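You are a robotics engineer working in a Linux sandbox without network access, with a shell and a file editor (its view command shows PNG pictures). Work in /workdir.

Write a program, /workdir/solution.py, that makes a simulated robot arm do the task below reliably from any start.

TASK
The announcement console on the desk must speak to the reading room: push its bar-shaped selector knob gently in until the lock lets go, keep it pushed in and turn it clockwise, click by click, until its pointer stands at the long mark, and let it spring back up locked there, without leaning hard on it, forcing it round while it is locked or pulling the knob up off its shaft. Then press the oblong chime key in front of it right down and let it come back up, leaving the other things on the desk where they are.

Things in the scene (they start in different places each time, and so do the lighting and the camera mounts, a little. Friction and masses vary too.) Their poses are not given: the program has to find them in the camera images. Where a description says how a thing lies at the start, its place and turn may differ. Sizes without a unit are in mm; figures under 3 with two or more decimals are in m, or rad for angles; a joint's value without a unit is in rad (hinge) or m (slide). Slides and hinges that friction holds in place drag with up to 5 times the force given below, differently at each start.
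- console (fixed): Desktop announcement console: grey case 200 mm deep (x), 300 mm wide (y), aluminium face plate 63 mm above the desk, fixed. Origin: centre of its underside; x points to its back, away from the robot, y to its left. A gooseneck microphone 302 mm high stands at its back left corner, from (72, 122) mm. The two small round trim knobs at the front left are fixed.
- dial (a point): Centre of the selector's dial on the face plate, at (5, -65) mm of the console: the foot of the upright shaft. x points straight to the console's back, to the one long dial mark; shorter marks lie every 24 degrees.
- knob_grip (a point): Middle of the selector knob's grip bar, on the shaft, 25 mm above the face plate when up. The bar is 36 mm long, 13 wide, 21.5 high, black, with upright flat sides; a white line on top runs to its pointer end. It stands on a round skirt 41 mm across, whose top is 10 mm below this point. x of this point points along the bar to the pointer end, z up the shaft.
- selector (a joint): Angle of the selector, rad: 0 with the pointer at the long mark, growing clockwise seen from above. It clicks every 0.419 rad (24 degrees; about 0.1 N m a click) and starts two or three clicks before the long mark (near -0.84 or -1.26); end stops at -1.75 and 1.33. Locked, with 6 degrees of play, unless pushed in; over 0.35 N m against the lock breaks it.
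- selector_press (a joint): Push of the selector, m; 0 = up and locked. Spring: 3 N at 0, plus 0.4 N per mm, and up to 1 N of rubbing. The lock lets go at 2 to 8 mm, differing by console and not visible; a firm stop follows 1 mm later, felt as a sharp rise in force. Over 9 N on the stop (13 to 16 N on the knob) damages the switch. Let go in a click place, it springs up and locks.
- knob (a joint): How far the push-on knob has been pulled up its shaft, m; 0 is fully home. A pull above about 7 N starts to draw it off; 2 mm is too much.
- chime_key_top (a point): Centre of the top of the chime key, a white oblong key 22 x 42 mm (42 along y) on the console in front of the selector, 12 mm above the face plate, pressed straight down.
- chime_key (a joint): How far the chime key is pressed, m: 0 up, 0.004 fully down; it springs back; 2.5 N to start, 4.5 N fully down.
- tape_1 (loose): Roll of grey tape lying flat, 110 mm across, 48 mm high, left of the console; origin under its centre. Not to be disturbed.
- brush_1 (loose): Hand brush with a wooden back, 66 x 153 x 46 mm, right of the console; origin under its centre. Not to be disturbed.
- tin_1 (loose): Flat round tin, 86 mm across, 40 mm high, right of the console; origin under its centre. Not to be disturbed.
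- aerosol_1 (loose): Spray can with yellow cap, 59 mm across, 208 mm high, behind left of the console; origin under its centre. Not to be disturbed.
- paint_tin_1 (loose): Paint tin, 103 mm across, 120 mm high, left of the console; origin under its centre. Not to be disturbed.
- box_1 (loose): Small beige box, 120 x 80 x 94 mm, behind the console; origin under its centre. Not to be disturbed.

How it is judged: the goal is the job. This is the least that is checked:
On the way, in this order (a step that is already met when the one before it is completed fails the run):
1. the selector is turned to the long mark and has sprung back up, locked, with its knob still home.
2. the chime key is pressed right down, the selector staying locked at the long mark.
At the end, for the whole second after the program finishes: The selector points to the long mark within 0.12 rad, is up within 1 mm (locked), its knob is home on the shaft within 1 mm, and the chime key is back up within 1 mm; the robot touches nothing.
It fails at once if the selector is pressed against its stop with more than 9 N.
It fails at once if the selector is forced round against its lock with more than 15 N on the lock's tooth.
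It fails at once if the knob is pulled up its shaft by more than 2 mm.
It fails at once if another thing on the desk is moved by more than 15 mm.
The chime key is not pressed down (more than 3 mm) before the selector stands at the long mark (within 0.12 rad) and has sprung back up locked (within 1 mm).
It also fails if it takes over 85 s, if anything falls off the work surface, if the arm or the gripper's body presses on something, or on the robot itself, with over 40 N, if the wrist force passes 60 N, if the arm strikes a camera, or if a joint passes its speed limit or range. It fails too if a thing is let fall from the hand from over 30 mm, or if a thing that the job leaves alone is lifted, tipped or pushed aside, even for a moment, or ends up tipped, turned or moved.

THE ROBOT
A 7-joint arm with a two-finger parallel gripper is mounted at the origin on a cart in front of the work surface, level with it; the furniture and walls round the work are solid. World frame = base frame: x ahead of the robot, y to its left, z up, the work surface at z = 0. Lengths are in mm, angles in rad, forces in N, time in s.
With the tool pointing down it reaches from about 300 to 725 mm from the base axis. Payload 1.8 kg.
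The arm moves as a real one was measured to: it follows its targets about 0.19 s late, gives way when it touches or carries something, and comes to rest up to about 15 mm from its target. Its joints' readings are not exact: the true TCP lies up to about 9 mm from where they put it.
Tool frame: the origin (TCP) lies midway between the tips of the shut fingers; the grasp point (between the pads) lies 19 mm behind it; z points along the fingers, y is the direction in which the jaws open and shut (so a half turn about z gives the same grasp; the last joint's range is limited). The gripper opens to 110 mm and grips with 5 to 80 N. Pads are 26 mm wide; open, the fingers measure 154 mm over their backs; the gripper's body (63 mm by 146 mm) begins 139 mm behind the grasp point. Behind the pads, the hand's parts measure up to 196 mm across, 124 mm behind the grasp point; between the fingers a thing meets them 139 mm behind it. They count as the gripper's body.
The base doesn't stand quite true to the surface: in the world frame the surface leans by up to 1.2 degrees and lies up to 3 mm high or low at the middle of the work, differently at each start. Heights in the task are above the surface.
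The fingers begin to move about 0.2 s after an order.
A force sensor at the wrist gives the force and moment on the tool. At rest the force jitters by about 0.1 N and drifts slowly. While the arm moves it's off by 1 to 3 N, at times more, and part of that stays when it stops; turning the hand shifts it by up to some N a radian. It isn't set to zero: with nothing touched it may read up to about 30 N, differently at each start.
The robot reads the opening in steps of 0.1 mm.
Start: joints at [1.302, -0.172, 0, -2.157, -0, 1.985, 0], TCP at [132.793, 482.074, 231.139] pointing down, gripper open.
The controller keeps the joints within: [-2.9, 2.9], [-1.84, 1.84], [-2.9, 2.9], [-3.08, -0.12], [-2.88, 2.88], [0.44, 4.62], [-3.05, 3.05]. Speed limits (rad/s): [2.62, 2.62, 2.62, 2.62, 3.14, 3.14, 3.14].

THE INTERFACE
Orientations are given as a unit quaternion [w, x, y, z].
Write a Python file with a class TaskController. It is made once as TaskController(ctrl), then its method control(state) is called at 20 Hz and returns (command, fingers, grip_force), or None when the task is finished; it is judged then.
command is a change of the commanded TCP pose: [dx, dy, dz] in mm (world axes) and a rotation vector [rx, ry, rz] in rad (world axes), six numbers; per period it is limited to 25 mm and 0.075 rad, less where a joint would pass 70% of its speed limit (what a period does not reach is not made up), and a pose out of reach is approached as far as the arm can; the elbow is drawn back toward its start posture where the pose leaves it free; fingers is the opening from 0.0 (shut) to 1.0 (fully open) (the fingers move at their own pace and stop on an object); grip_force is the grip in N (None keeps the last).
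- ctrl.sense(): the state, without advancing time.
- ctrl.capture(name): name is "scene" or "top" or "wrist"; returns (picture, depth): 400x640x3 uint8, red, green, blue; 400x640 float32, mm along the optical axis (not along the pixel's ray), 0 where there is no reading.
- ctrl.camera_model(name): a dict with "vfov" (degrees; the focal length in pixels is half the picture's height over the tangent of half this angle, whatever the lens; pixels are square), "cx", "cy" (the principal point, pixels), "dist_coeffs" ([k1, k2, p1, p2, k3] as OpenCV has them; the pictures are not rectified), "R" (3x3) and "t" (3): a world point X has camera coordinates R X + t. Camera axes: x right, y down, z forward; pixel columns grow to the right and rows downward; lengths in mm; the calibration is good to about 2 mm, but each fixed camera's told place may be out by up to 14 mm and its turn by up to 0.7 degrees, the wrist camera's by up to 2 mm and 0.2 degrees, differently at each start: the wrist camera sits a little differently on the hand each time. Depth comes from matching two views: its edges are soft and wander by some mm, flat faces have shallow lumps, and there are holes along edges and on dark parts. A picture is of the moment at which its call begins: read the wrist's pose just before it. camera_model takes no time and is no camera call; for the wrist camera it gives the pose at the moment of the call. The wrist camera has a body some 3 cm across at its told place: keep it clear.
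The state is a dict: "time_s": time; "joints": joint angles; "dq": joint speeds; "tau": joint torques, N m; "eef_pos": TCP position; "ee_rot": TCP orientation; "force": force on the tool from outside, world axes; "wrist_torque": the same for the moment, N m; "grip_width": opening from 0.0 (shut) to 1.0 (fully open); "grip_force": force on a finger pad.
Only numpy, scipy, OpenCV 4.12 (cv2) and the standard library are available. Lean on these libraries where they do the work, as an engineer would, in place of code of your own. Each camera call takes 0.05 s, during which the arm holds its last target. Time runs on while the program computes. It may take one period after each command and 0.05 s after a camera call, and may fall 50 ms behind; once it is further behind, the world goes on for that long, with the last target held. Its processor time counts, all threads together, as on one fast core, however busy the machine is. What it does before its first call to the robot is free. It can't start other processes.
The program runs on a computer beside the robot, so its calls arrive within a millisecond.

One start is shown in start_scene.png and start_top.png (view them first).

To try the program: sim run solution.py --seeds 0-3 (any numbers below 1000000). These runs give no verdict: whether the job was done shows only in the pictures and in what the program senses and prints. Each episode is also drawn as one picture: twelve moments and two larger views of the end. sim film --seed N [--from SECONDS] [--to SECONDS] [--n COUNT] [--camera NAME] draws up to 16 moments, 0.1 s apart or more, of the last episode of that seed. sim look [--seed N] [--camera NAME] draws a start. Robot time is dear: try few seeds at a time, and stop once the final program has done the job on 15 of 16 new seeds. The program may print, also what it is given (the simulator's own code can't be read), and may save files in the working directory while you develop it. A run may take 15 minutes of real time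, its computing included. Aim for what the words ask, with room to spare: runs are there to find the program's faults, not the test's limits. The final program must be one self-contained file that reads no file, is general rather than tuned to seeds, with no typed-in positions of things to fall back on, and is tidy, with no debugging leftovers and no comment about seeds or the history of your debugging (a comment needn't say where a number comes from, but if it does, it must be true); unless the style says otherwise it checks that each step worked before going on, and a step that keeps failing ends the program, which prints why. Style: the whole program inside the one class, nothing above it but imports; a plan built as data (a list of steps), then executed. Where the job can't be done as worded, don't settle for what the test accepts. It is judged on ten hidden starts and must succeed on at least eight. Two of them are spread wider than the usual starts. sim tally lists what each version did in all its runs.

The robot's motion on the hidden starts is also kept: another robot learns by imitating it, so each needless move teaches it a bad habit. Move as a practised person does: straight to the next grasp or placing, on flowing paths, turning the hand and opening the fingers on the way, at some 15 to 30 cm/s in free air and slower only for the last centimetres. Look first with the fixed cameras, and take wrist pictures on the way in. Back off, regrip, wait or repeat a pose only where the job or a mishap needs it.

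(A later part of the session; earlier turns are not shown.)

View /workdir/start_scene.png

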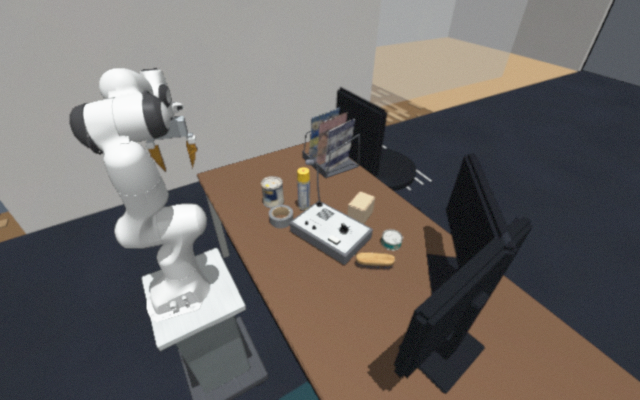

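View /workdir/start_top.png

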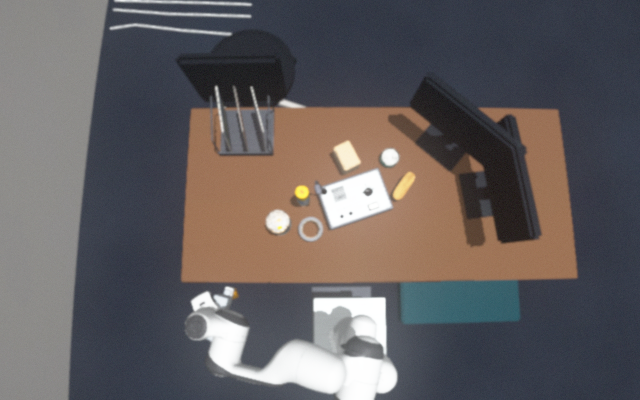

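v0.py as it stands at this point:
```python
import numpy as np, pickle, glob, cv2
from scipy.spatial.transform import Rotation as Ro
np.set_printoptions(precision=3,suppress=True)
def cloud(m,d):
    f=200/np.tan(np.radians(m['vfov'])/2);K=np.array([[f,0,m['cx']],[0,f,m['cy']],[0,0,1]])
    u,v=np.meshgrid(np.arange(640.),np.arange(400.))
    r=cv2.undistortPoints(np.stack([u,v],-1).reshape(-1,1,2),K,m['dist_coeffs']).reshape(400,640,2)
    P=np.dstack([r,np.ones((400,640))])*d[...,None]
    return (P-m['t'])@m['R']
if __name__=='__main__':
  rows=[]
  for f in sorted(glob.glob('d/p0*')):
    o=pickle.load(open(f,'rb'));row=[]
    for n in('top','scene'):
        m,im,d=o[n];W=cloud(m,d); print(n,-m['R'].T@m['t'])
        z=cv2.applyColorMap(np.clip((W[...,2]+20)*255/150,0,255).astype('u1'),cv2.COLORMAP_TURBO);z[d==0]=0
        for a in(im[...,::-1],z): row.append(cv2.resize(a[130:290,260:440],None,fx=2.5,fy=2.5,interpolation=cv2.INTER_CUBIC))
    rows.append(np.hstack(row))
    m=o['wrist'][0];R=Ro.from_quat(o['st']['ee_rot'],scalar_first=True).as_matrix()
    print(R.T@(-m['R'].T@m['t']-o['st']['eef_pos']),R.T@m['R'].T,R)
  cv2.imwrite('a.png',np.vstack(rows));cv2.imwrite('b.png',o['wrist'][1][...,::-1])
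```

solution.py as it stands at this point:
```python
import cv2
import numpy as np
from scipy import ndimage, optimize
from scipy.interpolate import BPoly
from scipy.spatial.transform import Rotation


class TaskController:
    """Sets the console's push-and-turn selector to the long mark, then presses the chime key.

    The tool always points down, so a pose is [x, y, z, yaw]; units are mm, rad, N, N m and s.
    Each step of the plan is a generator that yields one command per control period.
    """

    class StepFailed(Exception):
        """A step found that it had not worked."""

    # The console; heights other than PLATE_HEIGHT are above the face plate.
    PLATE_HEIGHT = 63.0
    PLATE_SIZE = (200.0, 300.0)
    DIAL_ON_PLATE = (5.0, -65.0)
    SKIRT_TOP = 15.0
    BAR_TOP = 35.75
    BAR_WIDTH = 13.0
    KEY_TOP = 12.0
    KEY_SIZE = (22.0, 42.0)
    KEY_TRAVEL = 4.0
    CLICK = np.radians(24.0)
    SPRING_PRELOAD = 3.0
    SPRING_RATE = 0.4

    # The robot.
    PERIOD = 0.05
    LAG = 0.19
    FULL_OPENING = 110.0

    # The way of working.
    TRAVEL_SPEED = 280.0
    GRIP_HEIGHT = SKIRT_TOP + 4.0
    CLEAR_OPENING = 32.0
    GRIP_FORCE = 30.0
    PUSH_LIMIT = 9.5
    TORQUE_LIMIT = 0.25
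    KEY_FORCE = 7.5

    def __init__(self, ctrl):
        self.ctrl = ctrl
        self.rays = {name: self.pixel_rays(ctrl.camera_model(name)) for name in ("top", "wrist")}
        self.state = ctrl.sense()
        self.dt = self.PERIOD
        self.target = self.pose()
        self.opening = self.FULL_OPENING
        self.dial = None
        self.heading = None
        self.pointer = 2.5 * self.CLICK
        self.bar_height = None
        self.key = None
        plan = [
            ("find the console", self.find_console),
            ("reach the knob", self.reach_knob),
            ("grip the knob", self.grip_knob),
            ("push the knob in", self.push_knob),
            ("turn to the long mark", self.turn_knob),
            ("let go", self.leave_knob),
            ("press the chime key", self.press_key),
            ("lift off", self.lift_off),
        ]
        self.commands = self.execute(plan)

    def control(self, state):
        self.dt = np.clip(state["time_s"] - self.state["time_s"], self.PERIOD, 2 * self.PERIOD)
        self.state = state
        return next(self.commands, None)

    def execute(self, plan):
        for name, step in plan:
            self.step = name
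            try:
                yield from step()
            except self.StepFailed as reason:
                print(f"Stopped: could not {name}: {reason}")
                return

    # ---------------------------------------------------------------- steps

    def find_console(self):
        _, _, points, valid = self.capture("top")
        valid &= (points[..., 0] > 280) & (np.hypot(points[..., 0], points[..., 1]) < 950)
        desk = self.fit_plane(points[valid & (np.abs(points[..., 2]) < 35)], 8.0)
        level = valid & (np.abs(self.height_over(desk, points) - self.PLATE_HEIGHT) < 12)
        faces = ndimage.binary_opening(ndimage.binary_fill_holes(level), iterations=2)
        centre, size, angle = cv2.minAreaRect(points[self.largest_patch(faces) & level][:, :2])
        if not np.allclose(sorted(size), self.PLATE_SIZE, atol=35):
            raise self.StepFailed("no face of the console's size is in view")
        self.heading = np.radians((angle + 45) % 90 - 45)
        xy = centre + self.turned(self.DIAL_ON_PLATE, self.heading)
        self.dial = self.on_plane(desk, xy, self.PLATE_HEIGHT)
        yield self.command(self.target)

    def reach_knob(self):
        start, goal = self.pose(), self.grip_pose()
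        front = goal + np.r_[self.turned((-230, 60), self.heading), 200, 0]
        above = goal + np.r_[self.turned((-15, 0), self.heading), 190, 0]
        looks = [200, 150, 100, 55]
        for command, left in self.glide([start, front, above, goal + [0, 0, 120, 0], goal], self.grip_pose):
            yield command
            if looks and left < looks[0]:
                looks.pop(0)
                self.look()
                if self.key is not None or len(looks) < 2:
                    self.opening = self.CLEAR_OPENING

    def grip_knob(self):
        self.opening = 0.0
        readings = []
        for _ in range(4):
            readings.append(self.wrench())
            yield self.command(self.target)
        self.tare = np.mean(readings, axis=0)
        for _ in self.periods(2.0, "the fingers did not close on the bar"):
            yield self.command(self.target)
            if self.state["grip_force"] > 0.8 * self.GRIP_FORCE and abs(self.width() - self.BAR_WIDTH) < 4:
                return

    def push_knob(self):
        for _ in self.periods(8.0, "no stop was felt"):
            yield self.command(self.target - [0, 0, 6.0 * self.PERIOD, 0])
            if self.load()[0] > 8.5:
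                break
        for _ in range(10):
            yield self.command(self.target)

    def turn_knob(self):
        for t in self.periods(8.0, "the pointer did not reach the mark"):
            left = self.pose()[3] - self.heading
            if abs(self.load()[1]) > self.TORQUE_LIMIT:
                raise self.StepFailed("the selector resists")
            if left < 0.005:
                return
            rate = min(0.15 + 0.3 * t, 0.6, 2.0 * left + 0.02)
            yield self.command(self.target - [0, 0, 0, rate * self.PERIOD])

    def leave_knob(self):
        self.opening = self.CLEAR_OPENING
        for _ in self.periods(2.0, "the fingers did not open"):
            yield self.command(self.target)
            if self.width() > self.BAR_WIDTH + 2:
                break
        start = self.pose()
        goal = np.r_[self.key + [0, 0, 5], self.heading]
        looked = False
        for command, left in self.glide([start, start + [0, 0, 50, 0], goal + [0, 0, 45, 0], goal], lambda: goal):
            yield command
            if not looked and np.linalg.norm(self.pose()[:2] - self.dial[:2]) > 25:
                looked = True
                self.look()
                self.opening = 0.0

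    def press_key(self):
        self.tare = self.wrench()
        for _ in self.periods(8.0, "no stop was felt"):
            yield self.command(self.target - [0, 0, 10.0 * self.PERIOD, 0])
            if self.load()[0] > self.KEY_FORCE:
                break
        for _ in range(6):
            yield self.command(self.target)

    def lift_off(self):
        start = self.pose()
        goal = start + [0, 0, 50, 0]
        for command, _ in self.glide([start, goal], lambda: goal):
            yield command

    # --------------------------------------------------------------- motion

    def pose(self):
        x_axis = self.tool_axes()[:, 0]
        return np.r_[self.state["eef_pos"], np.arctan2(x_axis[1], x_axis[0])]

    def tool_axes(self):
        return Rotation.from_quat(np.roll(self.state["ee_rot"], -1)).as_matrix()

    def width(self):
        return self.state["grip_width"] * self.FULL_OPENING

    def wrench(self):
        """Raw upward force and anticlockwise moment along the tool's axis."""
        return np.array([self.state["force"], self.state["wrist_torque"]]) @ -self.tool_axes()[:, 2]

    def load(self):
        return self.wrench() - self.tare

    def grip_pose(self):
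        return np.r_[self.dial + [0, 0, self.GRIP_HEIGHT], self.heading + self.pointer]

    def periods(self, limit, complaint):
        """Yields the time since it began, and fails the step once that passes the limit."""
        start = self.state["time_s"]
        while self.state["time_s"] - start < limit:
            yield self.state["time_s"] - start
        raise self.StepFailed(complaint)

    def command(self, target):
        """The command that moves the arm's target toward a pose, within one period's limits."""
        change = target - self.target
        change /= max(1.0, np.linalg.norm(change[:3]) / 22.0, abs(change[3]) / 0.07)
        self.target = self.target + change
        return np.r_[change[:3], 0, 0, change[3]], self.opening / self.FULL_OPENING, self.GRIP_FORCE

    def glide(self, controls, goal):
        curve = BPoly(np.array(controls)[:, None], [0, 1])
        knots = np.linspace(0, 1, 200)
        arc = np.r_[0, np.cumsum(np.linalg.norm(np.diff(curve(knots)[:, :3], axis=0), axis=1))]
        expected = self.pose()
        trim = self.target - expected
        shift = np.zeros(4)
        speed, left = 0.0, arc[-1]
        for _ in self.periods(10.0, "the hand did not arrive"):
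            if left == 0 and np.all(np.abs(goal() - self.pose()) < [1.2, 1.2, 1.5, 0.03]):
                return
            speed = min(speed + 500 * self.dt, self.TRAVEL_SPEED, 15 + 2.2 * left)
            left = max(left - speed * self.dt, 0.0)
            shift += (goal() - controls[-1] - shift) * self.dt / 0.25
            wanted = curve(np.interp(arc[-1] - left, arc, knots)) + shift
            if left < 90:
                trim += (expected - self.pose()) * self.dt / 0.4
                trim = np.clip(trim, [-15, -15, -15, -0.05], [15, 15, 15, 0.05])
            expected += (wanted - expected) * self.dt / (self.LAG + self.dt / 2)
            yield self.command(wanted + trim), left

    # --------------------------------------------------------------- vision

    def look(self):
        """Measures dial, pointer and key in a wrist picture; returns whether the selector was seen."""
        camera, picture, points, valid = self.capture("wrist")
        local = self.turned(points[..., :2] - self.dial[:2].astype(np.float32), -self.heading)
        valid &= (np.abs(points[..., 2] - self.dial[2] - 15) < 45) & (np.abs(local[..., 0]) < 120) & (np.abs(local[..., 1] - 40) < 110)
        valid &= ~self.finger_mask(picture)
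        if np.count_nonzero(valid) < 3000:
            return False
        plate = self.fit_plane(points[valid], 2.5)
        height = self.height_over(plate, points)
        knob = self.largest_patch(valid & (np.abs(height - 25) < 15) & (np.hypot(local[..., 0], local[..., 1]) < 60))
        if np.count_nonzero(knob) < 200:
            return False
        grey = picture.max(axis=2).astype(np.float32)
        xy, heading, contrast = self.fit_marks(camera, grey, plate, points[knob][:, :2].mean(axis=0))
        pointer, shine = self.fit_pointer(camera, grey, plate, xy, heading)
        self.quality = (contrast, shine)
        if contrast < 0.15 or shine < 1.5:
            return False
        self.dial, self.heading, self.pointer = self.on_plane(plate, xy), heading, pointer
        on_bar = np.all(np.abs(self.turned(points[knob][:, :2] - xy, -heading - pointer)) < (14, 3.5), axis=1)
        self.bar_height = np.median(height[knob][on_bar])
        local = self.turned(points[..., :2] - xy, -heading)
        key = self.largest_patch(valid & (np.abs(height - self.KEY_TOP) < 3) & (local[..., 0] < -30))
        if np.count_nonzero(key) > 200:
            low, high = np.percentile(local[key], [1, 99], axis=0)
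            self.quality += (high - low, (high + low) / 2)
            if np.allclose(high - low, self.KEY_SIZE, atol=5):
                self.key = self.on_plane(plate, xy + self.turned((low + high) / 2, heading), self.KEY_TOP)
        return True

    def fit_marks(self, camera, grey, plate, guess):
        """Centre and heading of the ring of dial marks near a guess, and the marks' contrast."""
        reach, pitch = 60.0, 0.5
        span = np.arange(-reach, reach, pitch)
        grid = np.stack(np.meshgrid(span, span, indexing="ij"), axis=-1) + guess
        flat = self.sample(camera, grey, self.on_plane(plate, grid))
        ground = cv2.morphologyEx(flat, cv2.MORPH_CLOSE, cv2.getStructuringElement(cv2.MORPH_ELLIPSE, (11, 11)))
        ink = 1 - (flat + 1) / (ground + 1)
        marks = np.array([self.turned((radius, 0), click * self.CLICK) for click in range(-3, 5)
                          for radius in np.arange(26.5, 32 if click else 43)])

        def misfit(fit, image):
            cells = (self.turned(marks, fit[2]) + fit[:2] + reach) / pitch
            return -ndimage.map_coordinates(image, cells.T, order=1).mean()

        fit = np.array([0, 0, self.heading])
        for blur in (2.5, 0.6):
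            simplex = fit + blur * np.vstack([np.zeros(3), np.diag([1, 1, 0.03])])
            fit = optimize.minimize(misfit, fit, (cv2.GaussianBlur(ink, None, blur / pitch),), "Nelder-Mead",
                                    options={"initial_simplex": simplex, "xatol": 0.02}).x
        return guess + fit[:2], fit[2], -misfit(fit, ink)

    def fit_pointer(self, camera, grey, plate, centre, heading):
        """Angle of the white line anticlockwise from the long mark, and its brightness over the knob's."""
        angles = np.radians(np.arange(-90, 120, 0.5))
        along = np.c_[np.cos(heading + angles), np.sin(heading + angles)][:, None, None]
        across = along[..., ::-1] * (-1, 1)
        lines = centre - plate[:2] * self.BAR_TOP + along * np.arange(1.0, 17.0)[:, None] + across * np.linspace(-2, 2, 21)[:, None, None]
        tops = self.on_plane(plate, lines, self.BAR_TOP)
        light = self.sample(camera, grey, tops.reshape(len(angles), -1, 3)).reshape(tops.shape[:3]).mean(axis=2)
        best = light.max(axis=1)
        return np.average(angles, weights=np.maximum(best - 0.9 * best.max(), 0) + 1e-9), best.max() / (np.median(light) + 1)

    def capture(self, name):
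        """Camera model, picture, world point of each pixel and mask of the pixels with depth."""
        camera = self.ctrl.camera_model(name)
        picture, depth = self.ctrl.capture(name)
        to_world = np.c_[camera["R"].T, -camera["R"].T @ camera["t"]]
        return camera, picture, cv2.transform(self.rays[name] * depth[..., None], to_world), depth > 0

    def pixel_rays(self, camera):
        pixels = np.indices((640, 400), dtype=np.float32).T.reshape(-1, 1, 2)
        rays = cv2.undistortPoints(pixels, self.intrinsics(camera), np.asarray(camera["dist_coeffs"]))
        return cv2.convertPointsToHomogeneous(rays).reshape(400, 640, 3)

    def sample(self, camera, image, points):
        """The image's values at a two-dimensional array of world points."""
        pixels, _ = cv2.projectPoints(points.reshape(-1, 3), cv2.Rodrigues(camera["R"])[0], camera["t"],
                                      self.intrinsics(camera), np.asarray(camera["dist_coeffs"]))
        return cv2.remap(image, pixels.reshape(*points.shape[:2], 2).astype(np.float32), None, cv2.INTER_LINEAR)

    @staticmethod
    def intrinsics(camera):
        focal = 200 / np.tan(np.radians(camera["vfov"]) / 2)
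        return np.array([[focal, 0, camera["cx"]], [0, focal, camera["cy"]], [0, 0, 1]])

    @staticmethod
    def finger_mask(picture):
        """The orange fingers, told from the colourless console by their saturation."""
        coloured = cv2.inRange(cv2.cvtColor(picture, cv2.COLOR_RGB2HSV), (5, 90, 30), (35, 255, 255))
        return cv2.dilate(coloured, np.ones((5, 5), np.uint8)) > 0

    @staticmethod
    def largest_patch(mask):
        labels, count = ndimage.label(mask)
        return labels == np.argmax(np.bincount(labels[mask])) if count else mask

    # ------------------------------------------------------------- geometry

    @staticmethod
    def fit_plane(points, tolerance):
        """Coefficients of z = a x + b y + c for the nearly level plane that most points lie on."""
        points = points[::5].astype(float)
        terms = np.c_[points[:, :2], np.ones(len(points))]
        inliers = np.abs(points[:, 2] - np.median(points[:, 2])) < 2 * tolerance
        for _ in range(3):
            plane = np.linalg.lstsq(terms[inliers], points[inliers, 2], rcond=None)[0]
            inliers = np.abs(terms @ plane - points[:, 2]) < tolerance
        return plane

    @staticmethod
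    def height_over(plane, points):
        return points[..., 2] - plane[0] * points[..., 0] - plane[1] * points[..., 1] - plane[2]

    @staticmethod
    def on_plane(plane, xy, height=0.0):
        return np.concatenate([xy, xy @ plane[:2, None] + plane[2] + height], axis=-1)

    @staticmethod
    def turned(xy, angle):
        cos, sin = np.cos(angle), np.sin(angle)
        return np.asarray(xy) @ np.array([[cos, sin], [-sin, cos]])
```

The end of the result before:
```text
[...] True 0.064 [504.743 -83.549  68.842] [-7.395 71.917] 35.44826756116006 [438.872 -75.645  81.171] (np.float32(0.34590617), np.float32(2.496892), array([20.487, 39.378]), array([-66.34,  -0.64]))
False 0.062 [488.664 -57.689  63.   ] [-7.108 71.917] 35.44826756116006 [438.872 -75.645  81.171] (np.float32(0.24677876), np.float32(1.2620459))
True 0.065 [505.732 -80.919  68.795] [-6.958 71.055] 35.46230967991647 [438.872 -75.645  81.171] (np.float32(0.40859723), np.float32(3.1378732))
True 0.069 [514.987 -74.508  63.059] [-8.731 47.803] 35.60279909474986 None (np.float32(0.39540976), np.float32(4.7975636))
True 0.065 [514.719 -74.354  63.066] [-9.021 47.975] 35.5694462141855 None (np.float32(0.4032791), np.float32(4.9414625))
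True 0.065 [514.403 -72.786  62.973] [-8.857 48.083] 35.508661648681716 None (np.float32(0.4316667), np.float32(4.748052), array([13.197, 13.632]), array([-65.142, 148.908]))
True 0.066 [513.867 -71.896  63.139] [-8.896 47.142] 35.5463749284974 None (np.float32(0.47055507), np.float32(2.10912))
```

```bash
cd /workdir; sed -i 's/np.arange(-90, 120, 0.5)/np.arange(-90, 120)/; s/np.arange(1.0, 17.0)/np.arange(1.0, 17.0, 2.0)/; s/np.linspace(-2, 2, 21)/np.linspace(-2, 2, 11)/' solution.py
cat > wrap.txt <<'E'

import pickle
Base=TaskController
class TaskController(Base):
    def __init__(s,c):
        s.log=[];s.pics=[];s.tare=np.zeros(2);s.tag=int(abs(c.camera_model('top')['t'][0]*1000));s.quality=None
        np.set_printoptions(precision=2,suppress=True,linewidth=200)
        super().__init__(c);print('tag',s.tag)
    def execute(s,plan):
        def named(n,f):
            def g():
                s.step=n
                yield from f()
            return g
        return super().execute([(p[0],named(p[0],p[1]))+tuple(p[2:]) for p in plan])
    def capture(s,n):
        r=super().capture(n);s.pics.append((s.state['time_s'],r));return r
    def look(s):
        r=super().look();print('look %.2f'%s.state['time_s'],r,s.dial,np.degrees([s.heading,s.pointer]),np.round(s.bar_height or 0,2),s.key,'rel',s.pose()[:3]-s.dial);return r
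    def control(s,st):
        r=super().control(st)
        s.log.append(dict(st=st,target=s.target.copy(),pose=s.pose(),step=s.step,load=s.load(),dial=s.dial,heading=s.heading,key=s.key))
        if r is None or len(s.log)%40==0 and 0: pickle.dump(dict(log=s.log,pics=s.pics),open('d/r_%d.pkl'%s.tag,'wb'))
        return r
E
cat > go.sh <<'E'
cat solution.py wrap.txt $2 > dev.py; sim run dev.py --seeds $1 | grep -v drawn
E
cat > lg.py <<'E'
from v0 import *
import sys
np.set_printoptions(precision=1,suppress=True,linewidth=200,floatmode='fixed',sign=' ')
o=pickle.load(open('d/r_%s.pkl'%sys.argv[1],'rb'));a,b,n=map(float,sys.argv[2:5])
F0=[l for l in o['log'] if l['step'].startswith('grip')][0]['st']['force']
for l in o['log'][::int(n)]:
    s=l['st']
    if a<=s['time_s']<=b: print('%.2f'%s['time_s'],l['step'][:5],l['target'][:3]-l['dial'],l['pose'][:3]-l['dial'],np.degrees(np.r_[l['target'][3],l['pose'][3]]-l['heading']),(s['force']-F0)[:2],'%.1f %.3f'%tuple(l['load']),'w%.1f %.0f'%(s['grip_width']*110,s['grip_force']))
E
sh go.sh 0; python3 lg.py 141659 1.5 40 2
```

```text
seed 0: stopped at 0.05 s: the program stopped with an error, or used up its computing time (0.05 s)
  peaks (forces smoothed over 0.04 s; joint_speed as a share of its limit): {'wrist_N': 0.04, 'joint_speed': 0.0}
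  printed:
    Traceback (most recent call last):
      File "/workdir/dev.py", line 376, in control
        r=super().control(st)
      File "/workdir/dev.py", line 73, in control
        return next(self.commands, None)
      File "/workdir/dev.py", line 79, in execute
        yield from step()
      File "/workdir/dev.py", line 368, in g
        yield from f()
      File "/workdir/dev.py", line 92, in find_console
        centre, size, angle = cv2.minAreaRect(points[self.largest_patch(faces) & level][:, :2])
                              ~~~~~~~~~~~~~~~^^^^^^^^^^^^^^^^^^^^^^^^^^^^^^^^^^^^^^^^^^^^^^^^^^
    cv2.error: OpenCV(4.12.0) /io/opencv/modules/imgproc/src/convhull.cpp:143: error: (-215:Assertion failed) total >= 0 && (depth == CV_32F || depth == CV_32S) in function 'convexHull'
    
    tag 141659
1 run
Traceback (most recent call last):
  File "/workdir/lg.py", line 4, in <module>
    o=pickle.load(open('d/r_%s.pkl'%sys.argv[1],'rb'));a,b,n=map(float,sys.argv[2:5])
                  ~~~~^^^^^^^^^^^^^^^^^^^^^^^^^^^^^^^
FileNotFoundError: [Errno 2] No such file or directory: 'd/r_141659.pkl'
```

```bash
cd /workdir; sed -i 's/& level\]\[:, :2\])/\& level][:, :2].astype(np.float32))/' solution.py; sh go.sh 0; python3 lg.py 141659 1.5 40 2
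```

```text
seed 0: ran (21.2 s)
  peaks (forces smoothed over 0.04 s; joint_speed as a share of its limit): {'wrist_N': 10.63, 'joint_speed': 0.39}
  printed:
    tag 141659
    look 2.60 True [ 545.89 -100.86   69.8 ] [ 0.79 72.16] 35.6 [ 478.45 -100.82   80.92] rel [-124.36   82.94  185.87]
    look 2.75 True [ 545.16 -100.64   68.88] [ 1.12 72.14] 35.63 [ 478.1  -101.46   80.12] rel [-95.38  57.21 177.89]
    look 2.95 True [543.96 -99.99  67.77] [ 1.04 72.22] 35.39 [ 476.23 -100.65   79.21] rel [-59.69  33.41 161.75]
    look 3.20 True [542.57 -98.01  66.84] [ 0.94 72.1 ] 35.55 [ 476.23 -100.65   79.21] rel [-15.3    7.95 112.58]
    look 13.20 True [542.15 -95.1   67.07] [1.54 0.26] 35.46 [ 476.23 -100.65   79.21] rel [-31.8   -9.05  45.89]
1 run
1.55 reach [-255.1  245.9  193.8] [-280.9  310.5  192.2] [ 65.7  66.2] [-0.0  0.4] -18.7 -0.134 w109.9 0
1.65 reach [-239.8  222.4  194.8] [-267.0  285.9  193.8] [ 65.0  65.6] [ 0.3  0.6] -18.2 -0.138 w109.9 0
1.75 reach [-223.9  199.4  195.5] [-252.5  261.6  195.1] [ 64.5  65.0] [ 0.3  0.5] -18.9 -0.128 w109.9 0
1.85 reach [-207.4  176.8  195.8] [-238.3  237.6  194.9] [ 63.9  64.4] [ 1.0 -0.1] -18.9 -0.134 w109.9 0
1.95 reach [-190.3  154.6  195.6] [-225.8  213.2  193.6] [ 63.3  63.8] [ 1.4  0.0] -19.6 -0.130 w109.9 0
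2.05 reach [-172.4  133.1  194.8] [-213.7  189.4  193.6] [ 62.8  63.3] [ 1.0 -0.2] -19.0 -0.127 w109.9 0
2.15 reach [-153.8  112.2  193.2] [-201.2  166.4  194.7] [ 62.3  62.8] [-0.5  0.2] -19.3 -0.137 w109.9 0
2.25 reach [-134.4   92.2  190.7] [-186.6  144.9  195.8] [ 61.8  62.3] [ 0.1 -0.4] -18.2 -0.129 w109.9 0
2.35 reach [-114.4   73.0  186.8] [-169.4  125.0  195.8] [ 61.4  61.8] [ 0.2 -0.3] -19.0 -0.123 w109.9 0
2.45 reach [-93.7  55.1 181.1] [-150.3  104.7  194.2] [ 61.0  61.4] [-0.0  0.4] -19.0 -0.127 w109.9 0
2.55 reach [-72.5  38.7 172.9] [-130.2   83.3  191.0] [ 60.7  61.1] [ 0.2 -0.5] -18.8 -0.130 w109.9 0
2.70 reach [-49.5  27.3 155.5] [-104.5   65.3  180.3] [ 65.1  59.7] [ 1.2 -0.4] -19.4 -0.129 w109.9 0
2.85 reach [-21.3   9.9 127.3] [-78.4  45.3 170.4] [ 68.6  61.5] [ 0.9 -0.6] -18.1 -0.117 w109.9 0
2.95 reach [-4.9  1.7 98.6] [-59.7  33.4 161.7] [ 70.6  64.0] [-0.0  0.2] -17.3 -0.123 w84.2 0
3.10 reach [ 4.0 -3.0 64.4] [-30.5  17.9 135.2] [ 72.0  67.7] [ 1.4 -0.3] -18.3 -0.136 w36.8 0
3.20 reach [ 8.0 -6.0 47.3] [-15.3   8.0 112.6] [ 72.6  69.5] [ 0.3 -0.8] -17.9 -0.127 w32.6 0
3.35 reach [ 7.2 -5.0 32.4] [-2.8 -0.5 71.7] [ 72.7  71.3] [ 0.3 -1.3] -19.7 -0.128 w32.0 0
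3.45 reach [ 6.7 -3.7 27.2] [-0.4 -3.9 50.3] [ 72.6  71.9] [-0.1 -0.1] -19.1 -0.125 w32.0 0
3.55 reach [ 6.0 -2.2 25.2] [ 1.1 -5.3 35.2] [ 72.5  72.2] [ 0.4 -0.5] -20.1 -0.130 w32.0 0
3.65 reach [ 5.4 -0.7 25.0] [ 1.5 -5.6 26.6] [ 72.5  72.3] [-0.2 -0.0] -19.6 -0.132 w32.0 0
3.75 reach [  4.8   0.6  25.1] [ 1.8 -4.6 23.6] [ 72.4  72.4] [-0.1  0.1] -19.4 -0.143 w32.0 0
3.85 reach [  4.1   1.5  24.9] [ 2.3 -3.3 22.7] [ 72.3  72.4] [-0.1 -0.1] -18.3 -0.129 w32.0 0
3.95 reach [  3.4   2.1  24.4] [ 2.7 -2.1 21.8] [ 72.2  72.5] [-0.3  0.1] -18.5 -0.130 w32.0 0
4.05 reach [  2.7   2.4  23.9] [ 3.0 -0.8 21.0] [ 72.0  72.5] [-0.2  0.0] -18.7 -0.134 w32.0 0
4.15 reach [  1.9   2.4  24.4] [  3.2   0.5  20.5] [ 71.9  72.6] [-0.3  0.1] -18.6 -0.137 w32.0 0
4.25 reach [  1.0   2.1  24.7] [  3.4   1.4  20.3] [ 71.8  72.6] [ 0.0 -0.0] -18.5 -0.134 w32.0 0
4.35 reach [  0.1   1.6  24.7] [  3.6   2.1  20.4] [ 71.7  72.5] [-0.1 -0.2] -18.9 -0.127 w32.0 0
4.45 reach [-0.8  0.9 24.5] [  3.9   2.5  20.8] [ 71.6  72.3] [-0.1  0.1] -18.9 -0.135 w32.0 0
4.55 reach [-1.8  0.3 24.0] [  3.9   2.3  21.3] [ 71.6  72.2] [ 0.1  0.2] -18.6 -0.128 w32.0 0
4.65 reach [-2.7 -0.2 23.5] [  3.4   1.8  21.4] [ 71.6  72.1] [ 0.1  0.1] -18.8 -0.124 w32.0 0
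4.75 reach [-3.3 -0.5 23.0] [  2.4   1.2  21.2] [ 71.6  72.0] [-0.2 -0.3] -18.4 -0.135 w32.0 0
4.85 reach [-3.7 -0.7 22.5] [  1.4   0.7  20.7] [ 71.6  72.0] [-0.0 -0.3] -18.8 -0.126 w32.0 0
4.95 grip  [-3.7 -0.7 22.5] [  0.5   0.4  20.2] [ 71.6  72.0] [-0.0  0.2] -18.9 -0.134 w32.0 0
5.05 grip  [-3.7 -0.7 22.5] [-0.1  0.3 19.7] [ 71.6  72.0] [-0.3 -0.1] -18.8 -0.132 w32.0 0
5.15 grip  [-3.7 -0.7 22.5] [-0.4  0.4 19.4] [ 71.6  72.0] [-0.3 -0.0] -0.1 -0.001 w22.9 0
5.25 push  [-3.7 -0.7 21.9] [-0.9  0.6 19.4] [ 71.6  72.1] [-0.8 -0.6] 0.4 0.009 w10.9 30
5.35 push  [-3.7 -0.7 21.3] [-0.9  0.6 19.4] [ 71.6  72.1] [-0.2  0.1] 0.2 0.010 w10.9 30
5.45 push  [-3.7 -0.7 20.7] [-0.8  0.6 19.4] [ 71.6  72.1] [-0.7 -0.0] 0.9 0.010 w10.9 30
5.55 push  [-3.7 -0.7 20.1] [-0.8  0.6 19.4] [ 71.6  72.1] [-0.7 -0.2] 1.3 0.008 w10.9 30
5.65 push  [-3.7 -0.7 19.5] [-0.8  0.6 19.4] [ 71.6  72.1] [-1.0 -0.0] 1.6 0.017 w10.9 30
5.75 push  [-3.7 -0.7 18.9] [-0.8  0.6 19.4] [ 71.6  72.1] [-0.9 -0.2] 1.7 0.015 w10.9 30
5.85 push  [-3.7 -0.7 18.3] [-0.8  0.6 19.4] [ 71.6  72.1] [-1.0 -0.2] 2.1 0.006 w10.9 30
5.95 push  [-3.7 -0.7 17.7] [-0.8  0.6 19.4] [ 71.6  72.1] [-0.9 -0.2] 2.4 0.018 w10.9 30
6.05 push  [-3.7 -0.7 17.1] [-0.8  0.6 19.3] [ 71.6  72.1] [-1.1 -0.2] 2.6 0.014 w10.9 30
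6.15 push  [-3.7 -0.7 16.5] [-0.8  0.6 19.0] [ 71.6  72.1] [-1.0 -0.1] 2.5 0.013 w10.9 30
6.25 push  [-3.7 -0.7 15.9] [-0.8  0.6 18.6] [ 71.6  72.1] [-1.2 -0.2] 2.8 0.022 w10.9 30
6.35 push  [-3.7 -0.7 15.3] [-0.8  0.6 18.3] [ 71.6  72.1] [-1.1 -0.0] 3.0 0.009 w10.9 30
6.45 push  [-3.7 -0.7 14.7] [-0.8  0.6 18.0] [ 71.6  72.1] [-1.2 -0.1] 3.0 0.023 w10.9 30
6.55 push  [-3.7 -0.7 14.1] [-0.7  0.6 17.7] [ 71.6  72.1] [-1.2 -0.3] 3.1 0.013 w10.9 30
6.65 push  [-3.7 -0.7 13.5] [-0.8  0.6 17.4] [ 71.6  72.1] [-1.2 -0.2] 3.1 0.021 w10.9 30
6.75 push  [-3.7 -0.7 12.9] [-0.8  0.6 17.1] [ 71.6  72.1] [-1.0  0.0] 3.5 0.024 w10.9 30
6.85 push  [-3.7 -0.7 12.3] [-0.8  0.6 16.8] [ 71.6  72.1] [-1.1 -0.1] 3.6 0.022 w10.9 30
6.95 push  [-3.7 -0.7 11.7] [-0.7  0.6 16.5] [ 71.6  72.1] [-1.4  0.0] 3.8 0.020 w10.9 30
7.05 push  [-3.7 -0.7 11.1] [-0.8  0.6 16.2] [ 71.6  72.1] [-1.3 -0.3] 3.9 0.017 w10.9 30
7.15 push  [-3.7 -0.7 10.5] [-0.7  0.6 16.0] [ 71.6  72.1] [-1.4 -0.1] 3.8 0.020 w10.9 30
7.25 push  [-3.7 -0.7  9.9] [-0.7  0.7 15.7] [ 71.6  72.1] [-1.3 -0.1] 3.7 0.030 w10.9 30
7.35 push  [-3.7 -0.7  9.3] [-0.7  0.7 15.4] [ 71.6  72.1] [-1.1  0.0] 4.2 0.021 w10.9 30
7.45 push  [-3.7 -0.7  8.7] [-0.7  0.7 15.1] [ 71.6  72.1] [-1.1 -0.3] 4.2 0.024 w10.9 30
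7.55 push  [-3.7 -0.7  8.1] [-0.7  0.7 14.9] [ 71.6  72.1] [-1.1 -0.2] 4.4 0.015 w10.9 30
7.65 push  [-3.7 -0.7  7.5] [-0.7  0.7 14.6] [ 71.6  72.1] [-1.1 -0.3] 4.4 0.020 w10.9 30
7.75 push  [-3.7 -0.7  6.9] [-0.7  0.7 14.4] [ 71.6  72.1] [-1.1 -0.1] 4.3 0.028 w10.9 30
7.85 push  [-3.7 -0.7  6.3] [-0.7  0.7 14.1] [ 71.6  72.1] [-1.0 -0.2] 4.5 0.028 w10.9 30
7.95 push  [-3.7 -0.7  5.7] [-0.7  0.7 13.9] [ 71.6  72.1] [-1.4  0.0] 6.5 0.026 w10.9 30
8.05 push  [-3.7 -0.7  5.1] [-0.7  0.7 14.0] [ 71.6  72.1] [-1.5  0.1] 6.6 0.030 w10.9 30
8.15 push  [-3.7 -0.7  4.5] [-0.7  0.7 13.9] [ 71.6  72.1] [-1.7  0.1] 7.2 0.033 w10.9 30
8.25 push  [-3.7 -0.7  3.9] [-0.7  0.7 13.9] [ 71.6  72.1] [-1.8 -0.1] 7.7 0.030 w10.9 30
8.35 push  [-3.7 -0.7  3.3] [-0.7  0.7 13.9] [ 71.6  72.1] [-2.0 -0.1] 8.0 0.031 w10.9 30
8.45 push  [-3.7 -0.7  2.7] [-0.7  0.7 13.9] [ 71.6  72.1] [-2.0  0.1] 8.3 0.038 w10.9 30
8.55 push  [-3.7 -0.7  2.1] [-0.7  0.7 13.9] [ 71.6  72.1] [-2.3  0.0] 8.4 0.037 w10.9 30
8.65 push  [-3.7 -0.7  2.1] [-0.7  0.7 13.9] [ 71.6  72.1] [-2.2 -0.1] 8.7 0.036 w10.9 30
8.75 push  [-3.7 -0.7  2.1] [-0.7  0.7 13.9] [ 71.6  72.1] [-2.4  0.0] 8.7 0.034 w10.9 30
8.85 push  [-3.7 -0.7  2.1] [-0.7  0.7 13.9] [ 71.6  72.1] [-2.2  0.0] 8.8 0.039 w10.9 30
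8.95 push  [-3.7 -0.7  2.1] [-0.7  0.7 13.9] [ 71.6  72.1] [-2.5  0.1] 9.0 0.035 w10.9 30
9.05 push  [-3.7 -0.7  2.1] [-0.7  0.7 13.9] [ 71.6  72.1] [-2.3 -0.1] 8.8 0.032 w10.9 30
9.15 turn  [-3.7 -0.7  2.1] [-0.7  0.7 13.9] [ 70.7  72.1] [-2.3 -0.0] 8.9 0.035 w10.9 30
9.25 turn  [-3.7 -0.7  2.1] [-0.7  0.7 13.9] [ 69.6  71.9] [-2.5  0.0] 9.1 0.078 w10.9 30
9.35 turn  [-3.7 -0.7  2.1] [-0.7  0.7 13.9] [ 68.4  71.4] [-2.4 -0.0] 9.0 0.098 w10.9 30
9.45 turn  [-3.7 -0.7  2.1] [-0.7  0.7 13.9] [ 67.0  70.5] [-2.7  0.0] 9.0 0.100 w10.9 30
9.55 turn  [-3.7 -0.7  2.1] [-0.7  0.7 13.9] [ 65.4  69.4] [-2.6 -0.1] 9.0 0.096 w10.9 30
9.65 turn  [-3.7 -0.7  2.1] [-0.8  0.8 13.9] [ 63.6  68.1] [-2.6 -0.5] 9.3 0.089 w10.9 30
9.75 turn  [-3.7 -0.7  2.1] [-0.9  0.8 13.9] [ 61.7  66.6] [-2.8 -0.4] 9.1 0.089 w10.9 30
9.85 turn  [-3.7 -0.7  2.1] [-0.9  0.8 13.9] [ 59.6  64.9] [-2.6 -0.0] 9.5 0.084 w10.9 30
9.95 turn  [-3.7 -0.7  2.1] [-1.0  0.9 13.9] [ 57.3  63.0] [-2.8  0.0] 9.2 0.087 w10.9 30
10.05 turn  [-3.7 -0.7  2.1] [-1.1  0.9 13.9] [ 54.9  61.0] [-2.8  0.4] 9.0 0.078 w10.9 30
10.15 turn  [-3.7 -0.7  2.1] [-1.2  1.0 13.9] [ 52.2  58.8] [-2.4  0.4] 9.0 0.071 w10.9 30
10.25 turn  [-3.7 -0.7  2.1] [-1.4  1.0 13.9] [ 49.4  56.4] [-3.1  0.2] 9.4 0.060 w10.9 30
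10.35 turn  [-3.7 -0.7  2.1] [-1.5  1.1 13.9] [ 46.5  53.9] [-2.6 -0.2] 9.1 0.057 w10.9 30
10.45 turn  [-3.7 -0.7  2.1] [-1.6  1.2 13.9] [ 43.3  51.1] [-2.6  0.7] 9.0 0.045 w10.9 30
10.55 turn  [-3.7 -0.7  2.1] [-1.7  1.3 13.9] [ 40.0  48.2] [-2.2  0.4] 9.6 0.065 w10.9 30
10.65 turn  [-3.7 -0.7  2.1] [-1.8  1.4 13.9] [ 36.6  45.3] [-2.0  0.2] 9.7 0.119 w10.9 30
10.75 turn  [-3.7 -0.7  2.1] [-1.9  1.5 13.9] [ 33.2  42.1] [-2.5  0.3] 9.6 0.098 w10.9 30
10.85 turn  [-3.7 -0.7  2.1] [-2.0  1.6 13.9] [ 29.7  38.7] [-2.4  0.5] 9.1 0.095 w10.9 30
10.95 turn  [-3.7 -0.7  2.1] [-2.1  1.7 13.9] [ 26.3  35.3] [-1.7  0.6] 9.2 0.086 w10.9 30
11.05 turn  [-3.7 -0.7  2.1] [-2.3  1.9 13.9] [ 22.8  31.9] [-1.5  1.0] 9.3 0.077 w10.9 30
11.15 turn  [-3.7 -0.7  2.1] [-2.3  2.0 13.9] [ 19.4  28.5] [-2.3  0.9] 9.1 0.079 w10.9 30
11.25 turn  [-3.7 -0.7  2.1] [-2.4  2.2 13.9] [ 16.0  25.0] [-2.0  0.8] 9.5 0.069 w10.9 30
11.35 turn  [-3.7 -0.7  2.1] [-2.5  2.4 13.9] [ 12.5  21.6] [-2.2  0.4] 9.4 0.134 w10.9 30
11.45 turn  [-3.7 -0.7  2.1] [-2.6  2.6 13.9] [  9.1  18.2] [-1.9  0.1] 8.9 0.133 w10.9 30
11.55 turn  [-3.7 -0.7  2.1] [-2.6  2.7 13.9] [  5.8  14.8] [-1.8  0.3] 9.5 0.129 w10.9 30
11.65 turn  [-3.7 -0.7  2.1] [-2.7  2.9 13.9] [  3.3  11.4] [-1.7  0.1] 9.7 0.114 w10.9 30
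11.75 turn  [-3.7 -0.7  2.1] [-2.7  3.1 13.9] [ 1.4  8.2] [-1.7 -0.6] 9.6 0.104 w10.9 30
11.85 turn  [-3.7 -0.7  2.1] [-2.7  3.3 13.9] [ 0.0  5.4] [-2.0 -0.4] 9.6 0.096 w10.9 30
11.95 turn  [-3.7 -0.7  2.1] [-2.7  3.4 13.9] [-0.8  3.2] [-1.2 -0.3] 9.2 0.097 w10.9 30
12.05 turn  [-3.7 -0.7  2.1] [-2.7  3.4 13.9] [-1.3  1.6] [-1.9  0.1] 9.2 0.091 w10.9 30
12.15 turn  [-3.7 -0.7  2.1] [-2.8  3.5 13.9] [-1.6  0.5] [-1.4  0.1] 9.4 0.094 w10.9 30
12.25 let g [-3.7 -0.7  2.1] [-2.8  3.5 13.9] [-1.6 -0.2] [-1.7  0.2] 9.4 0.164 w10.9 30
12.35 let g [-3.7 -0.7  2.1] [-2.7  3.6 13.9] [-1.6 -0.6] [-1.7 -0.1] 9.4 0.173 w10.9 30
12.45 let g [-3.8 -0.7  3.4] [-2.6  3.6 13.5] [-1.6 -0.8] [ 1.7 -1.1] 2.5 0.046 w19.9 1
12.55 let g [-4.3 -0.8  9.6] [-1.9  3.6 11.8] [-1.6 -0.9] [ 2.0 -0.8] 3.5 0.067 w30.5 2
12.65 let g [-7.4 -1.2 21.3] [-1.8  4.3 11.4] [-1.5 -0.9] [ 2.1 -0.9] 3.7 0.072 w31.8 2
12.75 let g [-17.9  -2.4  37.0] [-1.5  4.4 11.9] [-1.4 -1.0] [ 1.1 -1.3] 2.1 0.070 w32.0 1
12.85 let g [-35.1  -4.0  47.6] [-0.2  3.4 15.6] [-1.1 -1.0] [ 2.1 -2.2] -0.8 0.080 w32.0 0
12.95 let g [-52.2  -5.1  51.3] [-2.0  0.5 23.8] [-0.8 -1.0] [ 3.3 -2.8] -0.4 0.075 w32.0 0
13.05 let g [-66.7  -5.3  49.9] [-10.7  -2.7  34.4] [-0.5 -1.2] [ 3.3 -2.9] 0.4 0.070 w32.0 0
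13.15 let g [-73.9  -4.6  45.2] [-24.3  -5.4  43.4] [-0.2 -1.5] [ 3.2 -3.1] 0.7 0.068 w32.0 0
13.30 let g [-78.3  -6.1  35.0] [-48.6  -8.7  47.2] [-0.3 -2.0] [ 1.8 -2.9] -0.0 0.063 w32.0 0
13.40 let g [-78.9  -5.6  28.4] [-62.0  -6.8  45.0] [-0.0 -1.8] [ 1.5 -2.6] 0.6 0.081 w32.0 0
13.50 let g [-77.3  -5.6  22.8] [-70.5  -4.7  39.6] [ 0.2 -1.4] [ 1.4 -2.2] 0.4 0.069 w22.9 0
13.60 let g [-74.6  -6.0  18.7] [-74.8  -3.3  32.4] [ 0.4 -1.1] [ 1.7 -2.5] -0.6 0.074 w3.1 0
13.70 let g [-71.5  -6.7  15.9] [-76.7  -2.4  26.8] [ 0.4 -0.8] [ 1.8 -2.5] -0.3 0.070 w0.4 0
13.80 let g [-68.6  -7.5  14.0] [-76.2  -2.1  22.9] [ 0.4 -0.6] [ 1.9 -2.8] 0.5 0.073 w0.4 0
13.90 let g [-66.1  -8.3  14.0] [-74.5  -2.4  19.6] [ 0.4 -0.5] [ 1.8 -2.5] 0.3 0.067 w0.4 0
14.00 let g [-64.0  -9.0  14.5] [-73.5  -2.9  16.7] [ 0.4 -0.4] [ 2.0 -2.1] 0.1 0.074 w0.4 0
14.10 let g [-62.3  -9.5  15.2] [-72.4  -3.6  15.1] [ 0.3 -0.4] [ 1.7 -2.2] 0.3 0.078 w0.4 0
14.20 let g [-61.0  -9.8  15.9] [-70.2  -4.5  15.1] [ 0.3 -0.4] [ 2.1 -2.3] -0.1 0.069 w0.4 0
14.30 let g [-60.4  -9.9  16.4] [-67.4  -5.5  15.9] [ 0.2 -0.5] [ 2.1 -2.3] 0.2 0.061 w0.4 0
14.40 press [-60.4  -9.9  15.4] [-64.9  -6.2  16.8] [ 0.2 -0.5] [ 2.4 -2.9] -0.2 0.009 w0.4 0
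14.50 press [-60.4  -9.9  14.4] [-63.4  -6.6  17.3] [ 0.2 -0.5] [ 2.2 -2.3] 0.2 0.008 w0.4 0
14.60 press [-60.4  -9.9  13.4] [-63.2  -6.7  17.1] [ 0.2 -0.5] [ 2.1 -2.3] 0.1 0.002 w0.4 0
14.70 press [-60.4  -9.9  12.4] [-63.5  -6.6  16.3] [ 0.2 -0.5] [ 2.1 -2.6] -0.0 0.003 w0.4 0
14.80 press [-60.4  -9.9  11.4] [-64.0  -6.5  15.3] [ 0.2 -0.5] [ 2.0 -2.6] 0.0 -0.001 w0.4 0
14.90 press [-60.4  -9.9  10.4] [-64.5  -6.4  14.3] [ 0.2 -0.5] [ 1.9 -2.7] -0.0 0.003 w0.4 0
15.00 press [-60.4  -9.9   9.4] [-64.8  -6.4  13.4] [ 0.2 -0.5] [ 2.0 -2.6] -0.1 -0.003 w0.4 0
15.10 press [-60.4  -9.9   8.4] [-64.8  -6.5  12.5] [ 0.2 -0.5] [ 2.1 -2.2] 0.2 -0.001 w0.4 0
15.20 press [-60.4  -9.9   7.4] [-64.6  -6.6  11.6] [ 0.2 -0.5] [ 1.8 -2.7] 0.4 0.007 w0.4 0
15.30 press [-60.4  -9.9   6.4] [-64.6  -6.6  11.3] [ 0.2 -0.5] [ 1.3 -2.5] 2.5 0.003 w0.4 1
15.40 press [-60.4  -9.9   5.4] [-64.6  -6.6  11.3] [ 0.2 -0.5] [ 1.2 -2.3] 2.4 0.007 w0.4 1
15.50 press [-60.4  -9.9   4.4] [-64.6  -6.6  11.3] [ 0.2 -0.5] [ 1.4 -2.6] 2.4 0.003 w0.4 1
15.60 press [-60.4  -9.9   3.4] [-64.6  -6.6  11.1] [ 0.2 -0.5] [ 1.2 -2.7] 2.7 0.009 w0.4 1
15.70 press [-60.4  -9.9   2.4] [-64.5  -6.6  10.6] [ 0.2 -0.5] [ 1.1 -2.2] 2.9 0.005 w0.4 1
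15.80 press [-60.4  -9.9   1.4] [-64.5  -6.6   9.9] [ 0.2 -0.5] [ 1.0 -2.0] 2.9 0.011 w0.4 1
15.90 press [-60.4  -9.9   0.4] [-64.5  -6.5   9.2] [ 0.2 -0.5] [ 0.9 -2.0] 3.3 0.008 w0.4 2
16.00 press [-60.4  -9.9  -0.6] [-64.5  -6.5   8.6] [ 0.2 -0.5] [ 0.7 -1.9] 3.8 0.013 w0.4 2
16.10 press [-60.4  -9.9  -1.6] [-64.4  -6.5   8.1] [ 0.2 -0.5] [ 0.8 -1.8] 4.1 0.012 w0.4 2
16.20 press [-60.4  -9.9  -2.6] [-64.4  -6.5   7.5] [ 0.2 -0.4] [ 0.4 -2.0] 4.1 0.005 w0.4 2
16.30 press [-60.4  -9.9  -3.6] [-64.4  -6.5   7.0] [ 0.2 -0.4] [ 0.1 -2.0] 5.9 0.011 w0.4 3
16.40 press [-60.4  -9.9  -4.6] [-64.4  -6.5   7.0] [ 0.2 -0.4] [-0.5 -1.9] 6.4 0.012 w0.4 3
16.50 press [-60.4  -9.9  -5.6] [-64.4  -6.5   7.0] [ 0.2 -0.4] [-0.4 -1.7] 6.3 0.013 w0.4 3
16.60 press [-60.4  -9.9  -6.6] [-64.4  -6.5   6.9] [ 0.2 -0.4] [-0.5 -1.8] 7.0 0.014 w0.4 3
16.70 press [-60.4  -9.9  -7.1] [-64.3  -6.5   6.9] [ 0.2 -0.4] [-0.8 -1.7] 7.5 0.016 w0.4 4
16.80 press [-60.4  -9.9  -7.1] [-64.3  -6.5   6.8] [ 0.2 -0.4] [-0.9 -1.6] 8.3 0.023 w0.4 4
16.90 press [-60.4  -9.9  -7.1] [-64.3  -6.6   6.8] [ 0.2 -0.4] [-0.9 -1.5] 8.2 0.019 w0.4 4
17.00 lift  [-60.4  -9.9  -5.9] [-64.3  -6.5   6.8] [ 0.2 -0.4] [-1.0 -1.7] 8.2 0.013 w0.4 4
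17.10 lift  [-60.4  -9.9   0.6] [-64.3  -6.5   6.8] [ 0.2 -0.4] [-0.9 -1.5] 8.2 0.016 w0.4 4
17.20 lift  [-60.4  -9.9  11.4] [-64.3  -6.6   6.8] [ 0.2 -0.4] [-0.9 -1.8] 8.2 0.024 w0.4 4
17.30 lift  [-60.5  -9.9  21.9] [-63.9  -6.6   7.2] [ 0.2 -0.4] [-1.1 -1.9] 4.1 0.014 w0.4 2
17.40 lift  [-60.9  -9.8  32.0] [-62.3  -7.0   9.0] [ 0.2 -0.5] [-0.6 -2.1] 2.5 0.013 w0.4 2
17.50 lift  [-62.1  -9.5  41.4] [-58.6  -7.8  14.0] [ 0.2 -0.5] [ 2.0 -2.4] -0.6 0.009 w0.4 0
17.60 lift  [-64.2  -9.1  49.5] [-55.4  -8.4  21.2] [ 0.2 -0.5] [ 2.2 -2.3] -1.2 0.004 w0.4 0
17.70 lift  [-66.6  -8.6  56.0] [-54.5  -8.4  30.0] [ 0.2 -0.4] [ 1.8 -2.4] -0.2 -0.002 w0.4 0
17.80 lift  [-69.0  -8.2  60.6] [-55.0  -8.2  39.1] [ 0.2 -0.4] [ 2.5 -2.5] 0.4 0.000 w0.4 0
17.90 lift  [-71.0  -7.9  63.5] [-56.6  -7.8  47.3] [ 0.2 -0.4] [ 2.2 -2.0] -0.1 0.007 w0.4 0
18.00 lift  [-72.6  -7.6  64.2] [-58.4  -7.3  54.0] [ 0.2 -0.4] [ 1.8 -2.0] 0.2 0.002 w0.4 0
18.10 lift  [-73.9  -7.5  63.2] [-59.7  -7.1  58.8] [ 0.2 -0.5] [ 1.8 -2.6] 0.2 0.015 w0.4 0
18.20 lift  [-74.9  -7.4  61.7] [-60.3  -7.0  61.5] [ 0.2 -0.5] [ 1.9 -2.7] -0.1 0.005 w0.4 0
18.30 lift  [-75.8  -7.3  60.2] [-60.9  -7.0  61.7] [ 0.2 -0.5] [ 2.6 -2.7] 0.1 -0.003 w0.4 0
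18.40 lift  [-76.4  -7.2  59.1] [-62.7  -6.8  60.3] [ 0.3 -0.5] [ 2.4 -2.5] -0.0 0.003 w0.4 0
18.50 lift  [-76.4  -7.2  58.5] [-64.9  -6.4  58.4] [ 0.3 -0.5] [ 2.0 -2.7] -0.1 0.010 w0.4 0
18.60 lift  [-75.9  -7.3  58.3] [-66.7  -6.1  56.9] [ 0.3 -0.5] [ 1.7 -2.3] -0.0 -0.003 w0.4 0
18.70 lift  [-75.1  -7.4  58.4] [-67.6  -5.9  56.1] [ 0.3 -0.5] [ 2.2 -2.5] -0.2 0.005 w0.4 0
18.80 lift  [-74.2  -7.6  58.6] [-67.7  -5.8  56.0] [ 0.3 -0.5] [ 2.1 -2.4] -0.3 -0.004 w0.4 0
18.90 lift  [-73.4  -7.8  58.7] [-67.8  -5.8  56.0] [ 0.3 -0.5] [ 2.1 -2.5] -0.3 0.008 w0.4 0
19.00 lift  [-72.5  -8.0  58.9] [-67.7  -5.8  56.0] [ 0.3 -0.5] [ 2.0 -2.7] -0.1 0.002 w0.4 0
19.10 lift  [-71.7  -8.1  59.1] [-67.7  -5.8  56.0] [ 0.3 -0.5] [ 2.3 -2.5] -0.1 -0.004 w0.4 0
19.20 lift  [-70.8  -8.3  59.3] [-67.7  -5.8  56.0] [ 0.3 -0.4] [ 2.2 -2.6] -0.1 0.000 w0.4 0
19.30 lift  [-70.0  -8.5  59.5] [-67.7  -5.8  56.0] [ 0.3 -0.4] [ 2.0 -2.5] -0.1 0.004 w0.4 0
19.40 lift  [-69.1  -8.7  59.7] [-67.7  -5.8  56.0] [ 0.3 -0.4] [ 2.0 -2.7] -0.1 0.001 w0.4 0
19.50 lift  [-68.3  -8.9  59.9] [-67.7  -5.8  56.0] [ 0.3 -0.4] [ 2.1 -2.5] -0.1 0.006 w0.4 0
19.60 lift  [-67.5  -9.0  60.1] [-67.5  -5.9  56.3] [ 0.3 -0.4] [ 2.3 -2.3] -0.2 0.010 w0.4 0
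19.70 lift  [-66.8  -9.2  60.1] [-66.9  -6.0  56.7] [ 0.3 -0.4] [ 2.2 -2.5] -0.4 0.002 w0.4 0
19.80 lift  [-66.3  -9.3  60.0] [-66.2  -6.2  57.3] [ 0.3 -0.4] [ 2.1 -2.1] 0.0 0.000 w0.4 0
19.90 lift  [-66.1  -9.3  59.9] [-65.5  -6.3  57.9] [ 0.3 -0.4] [ 1.8 -2.4] -0.1 0.012 w0.4 0
```

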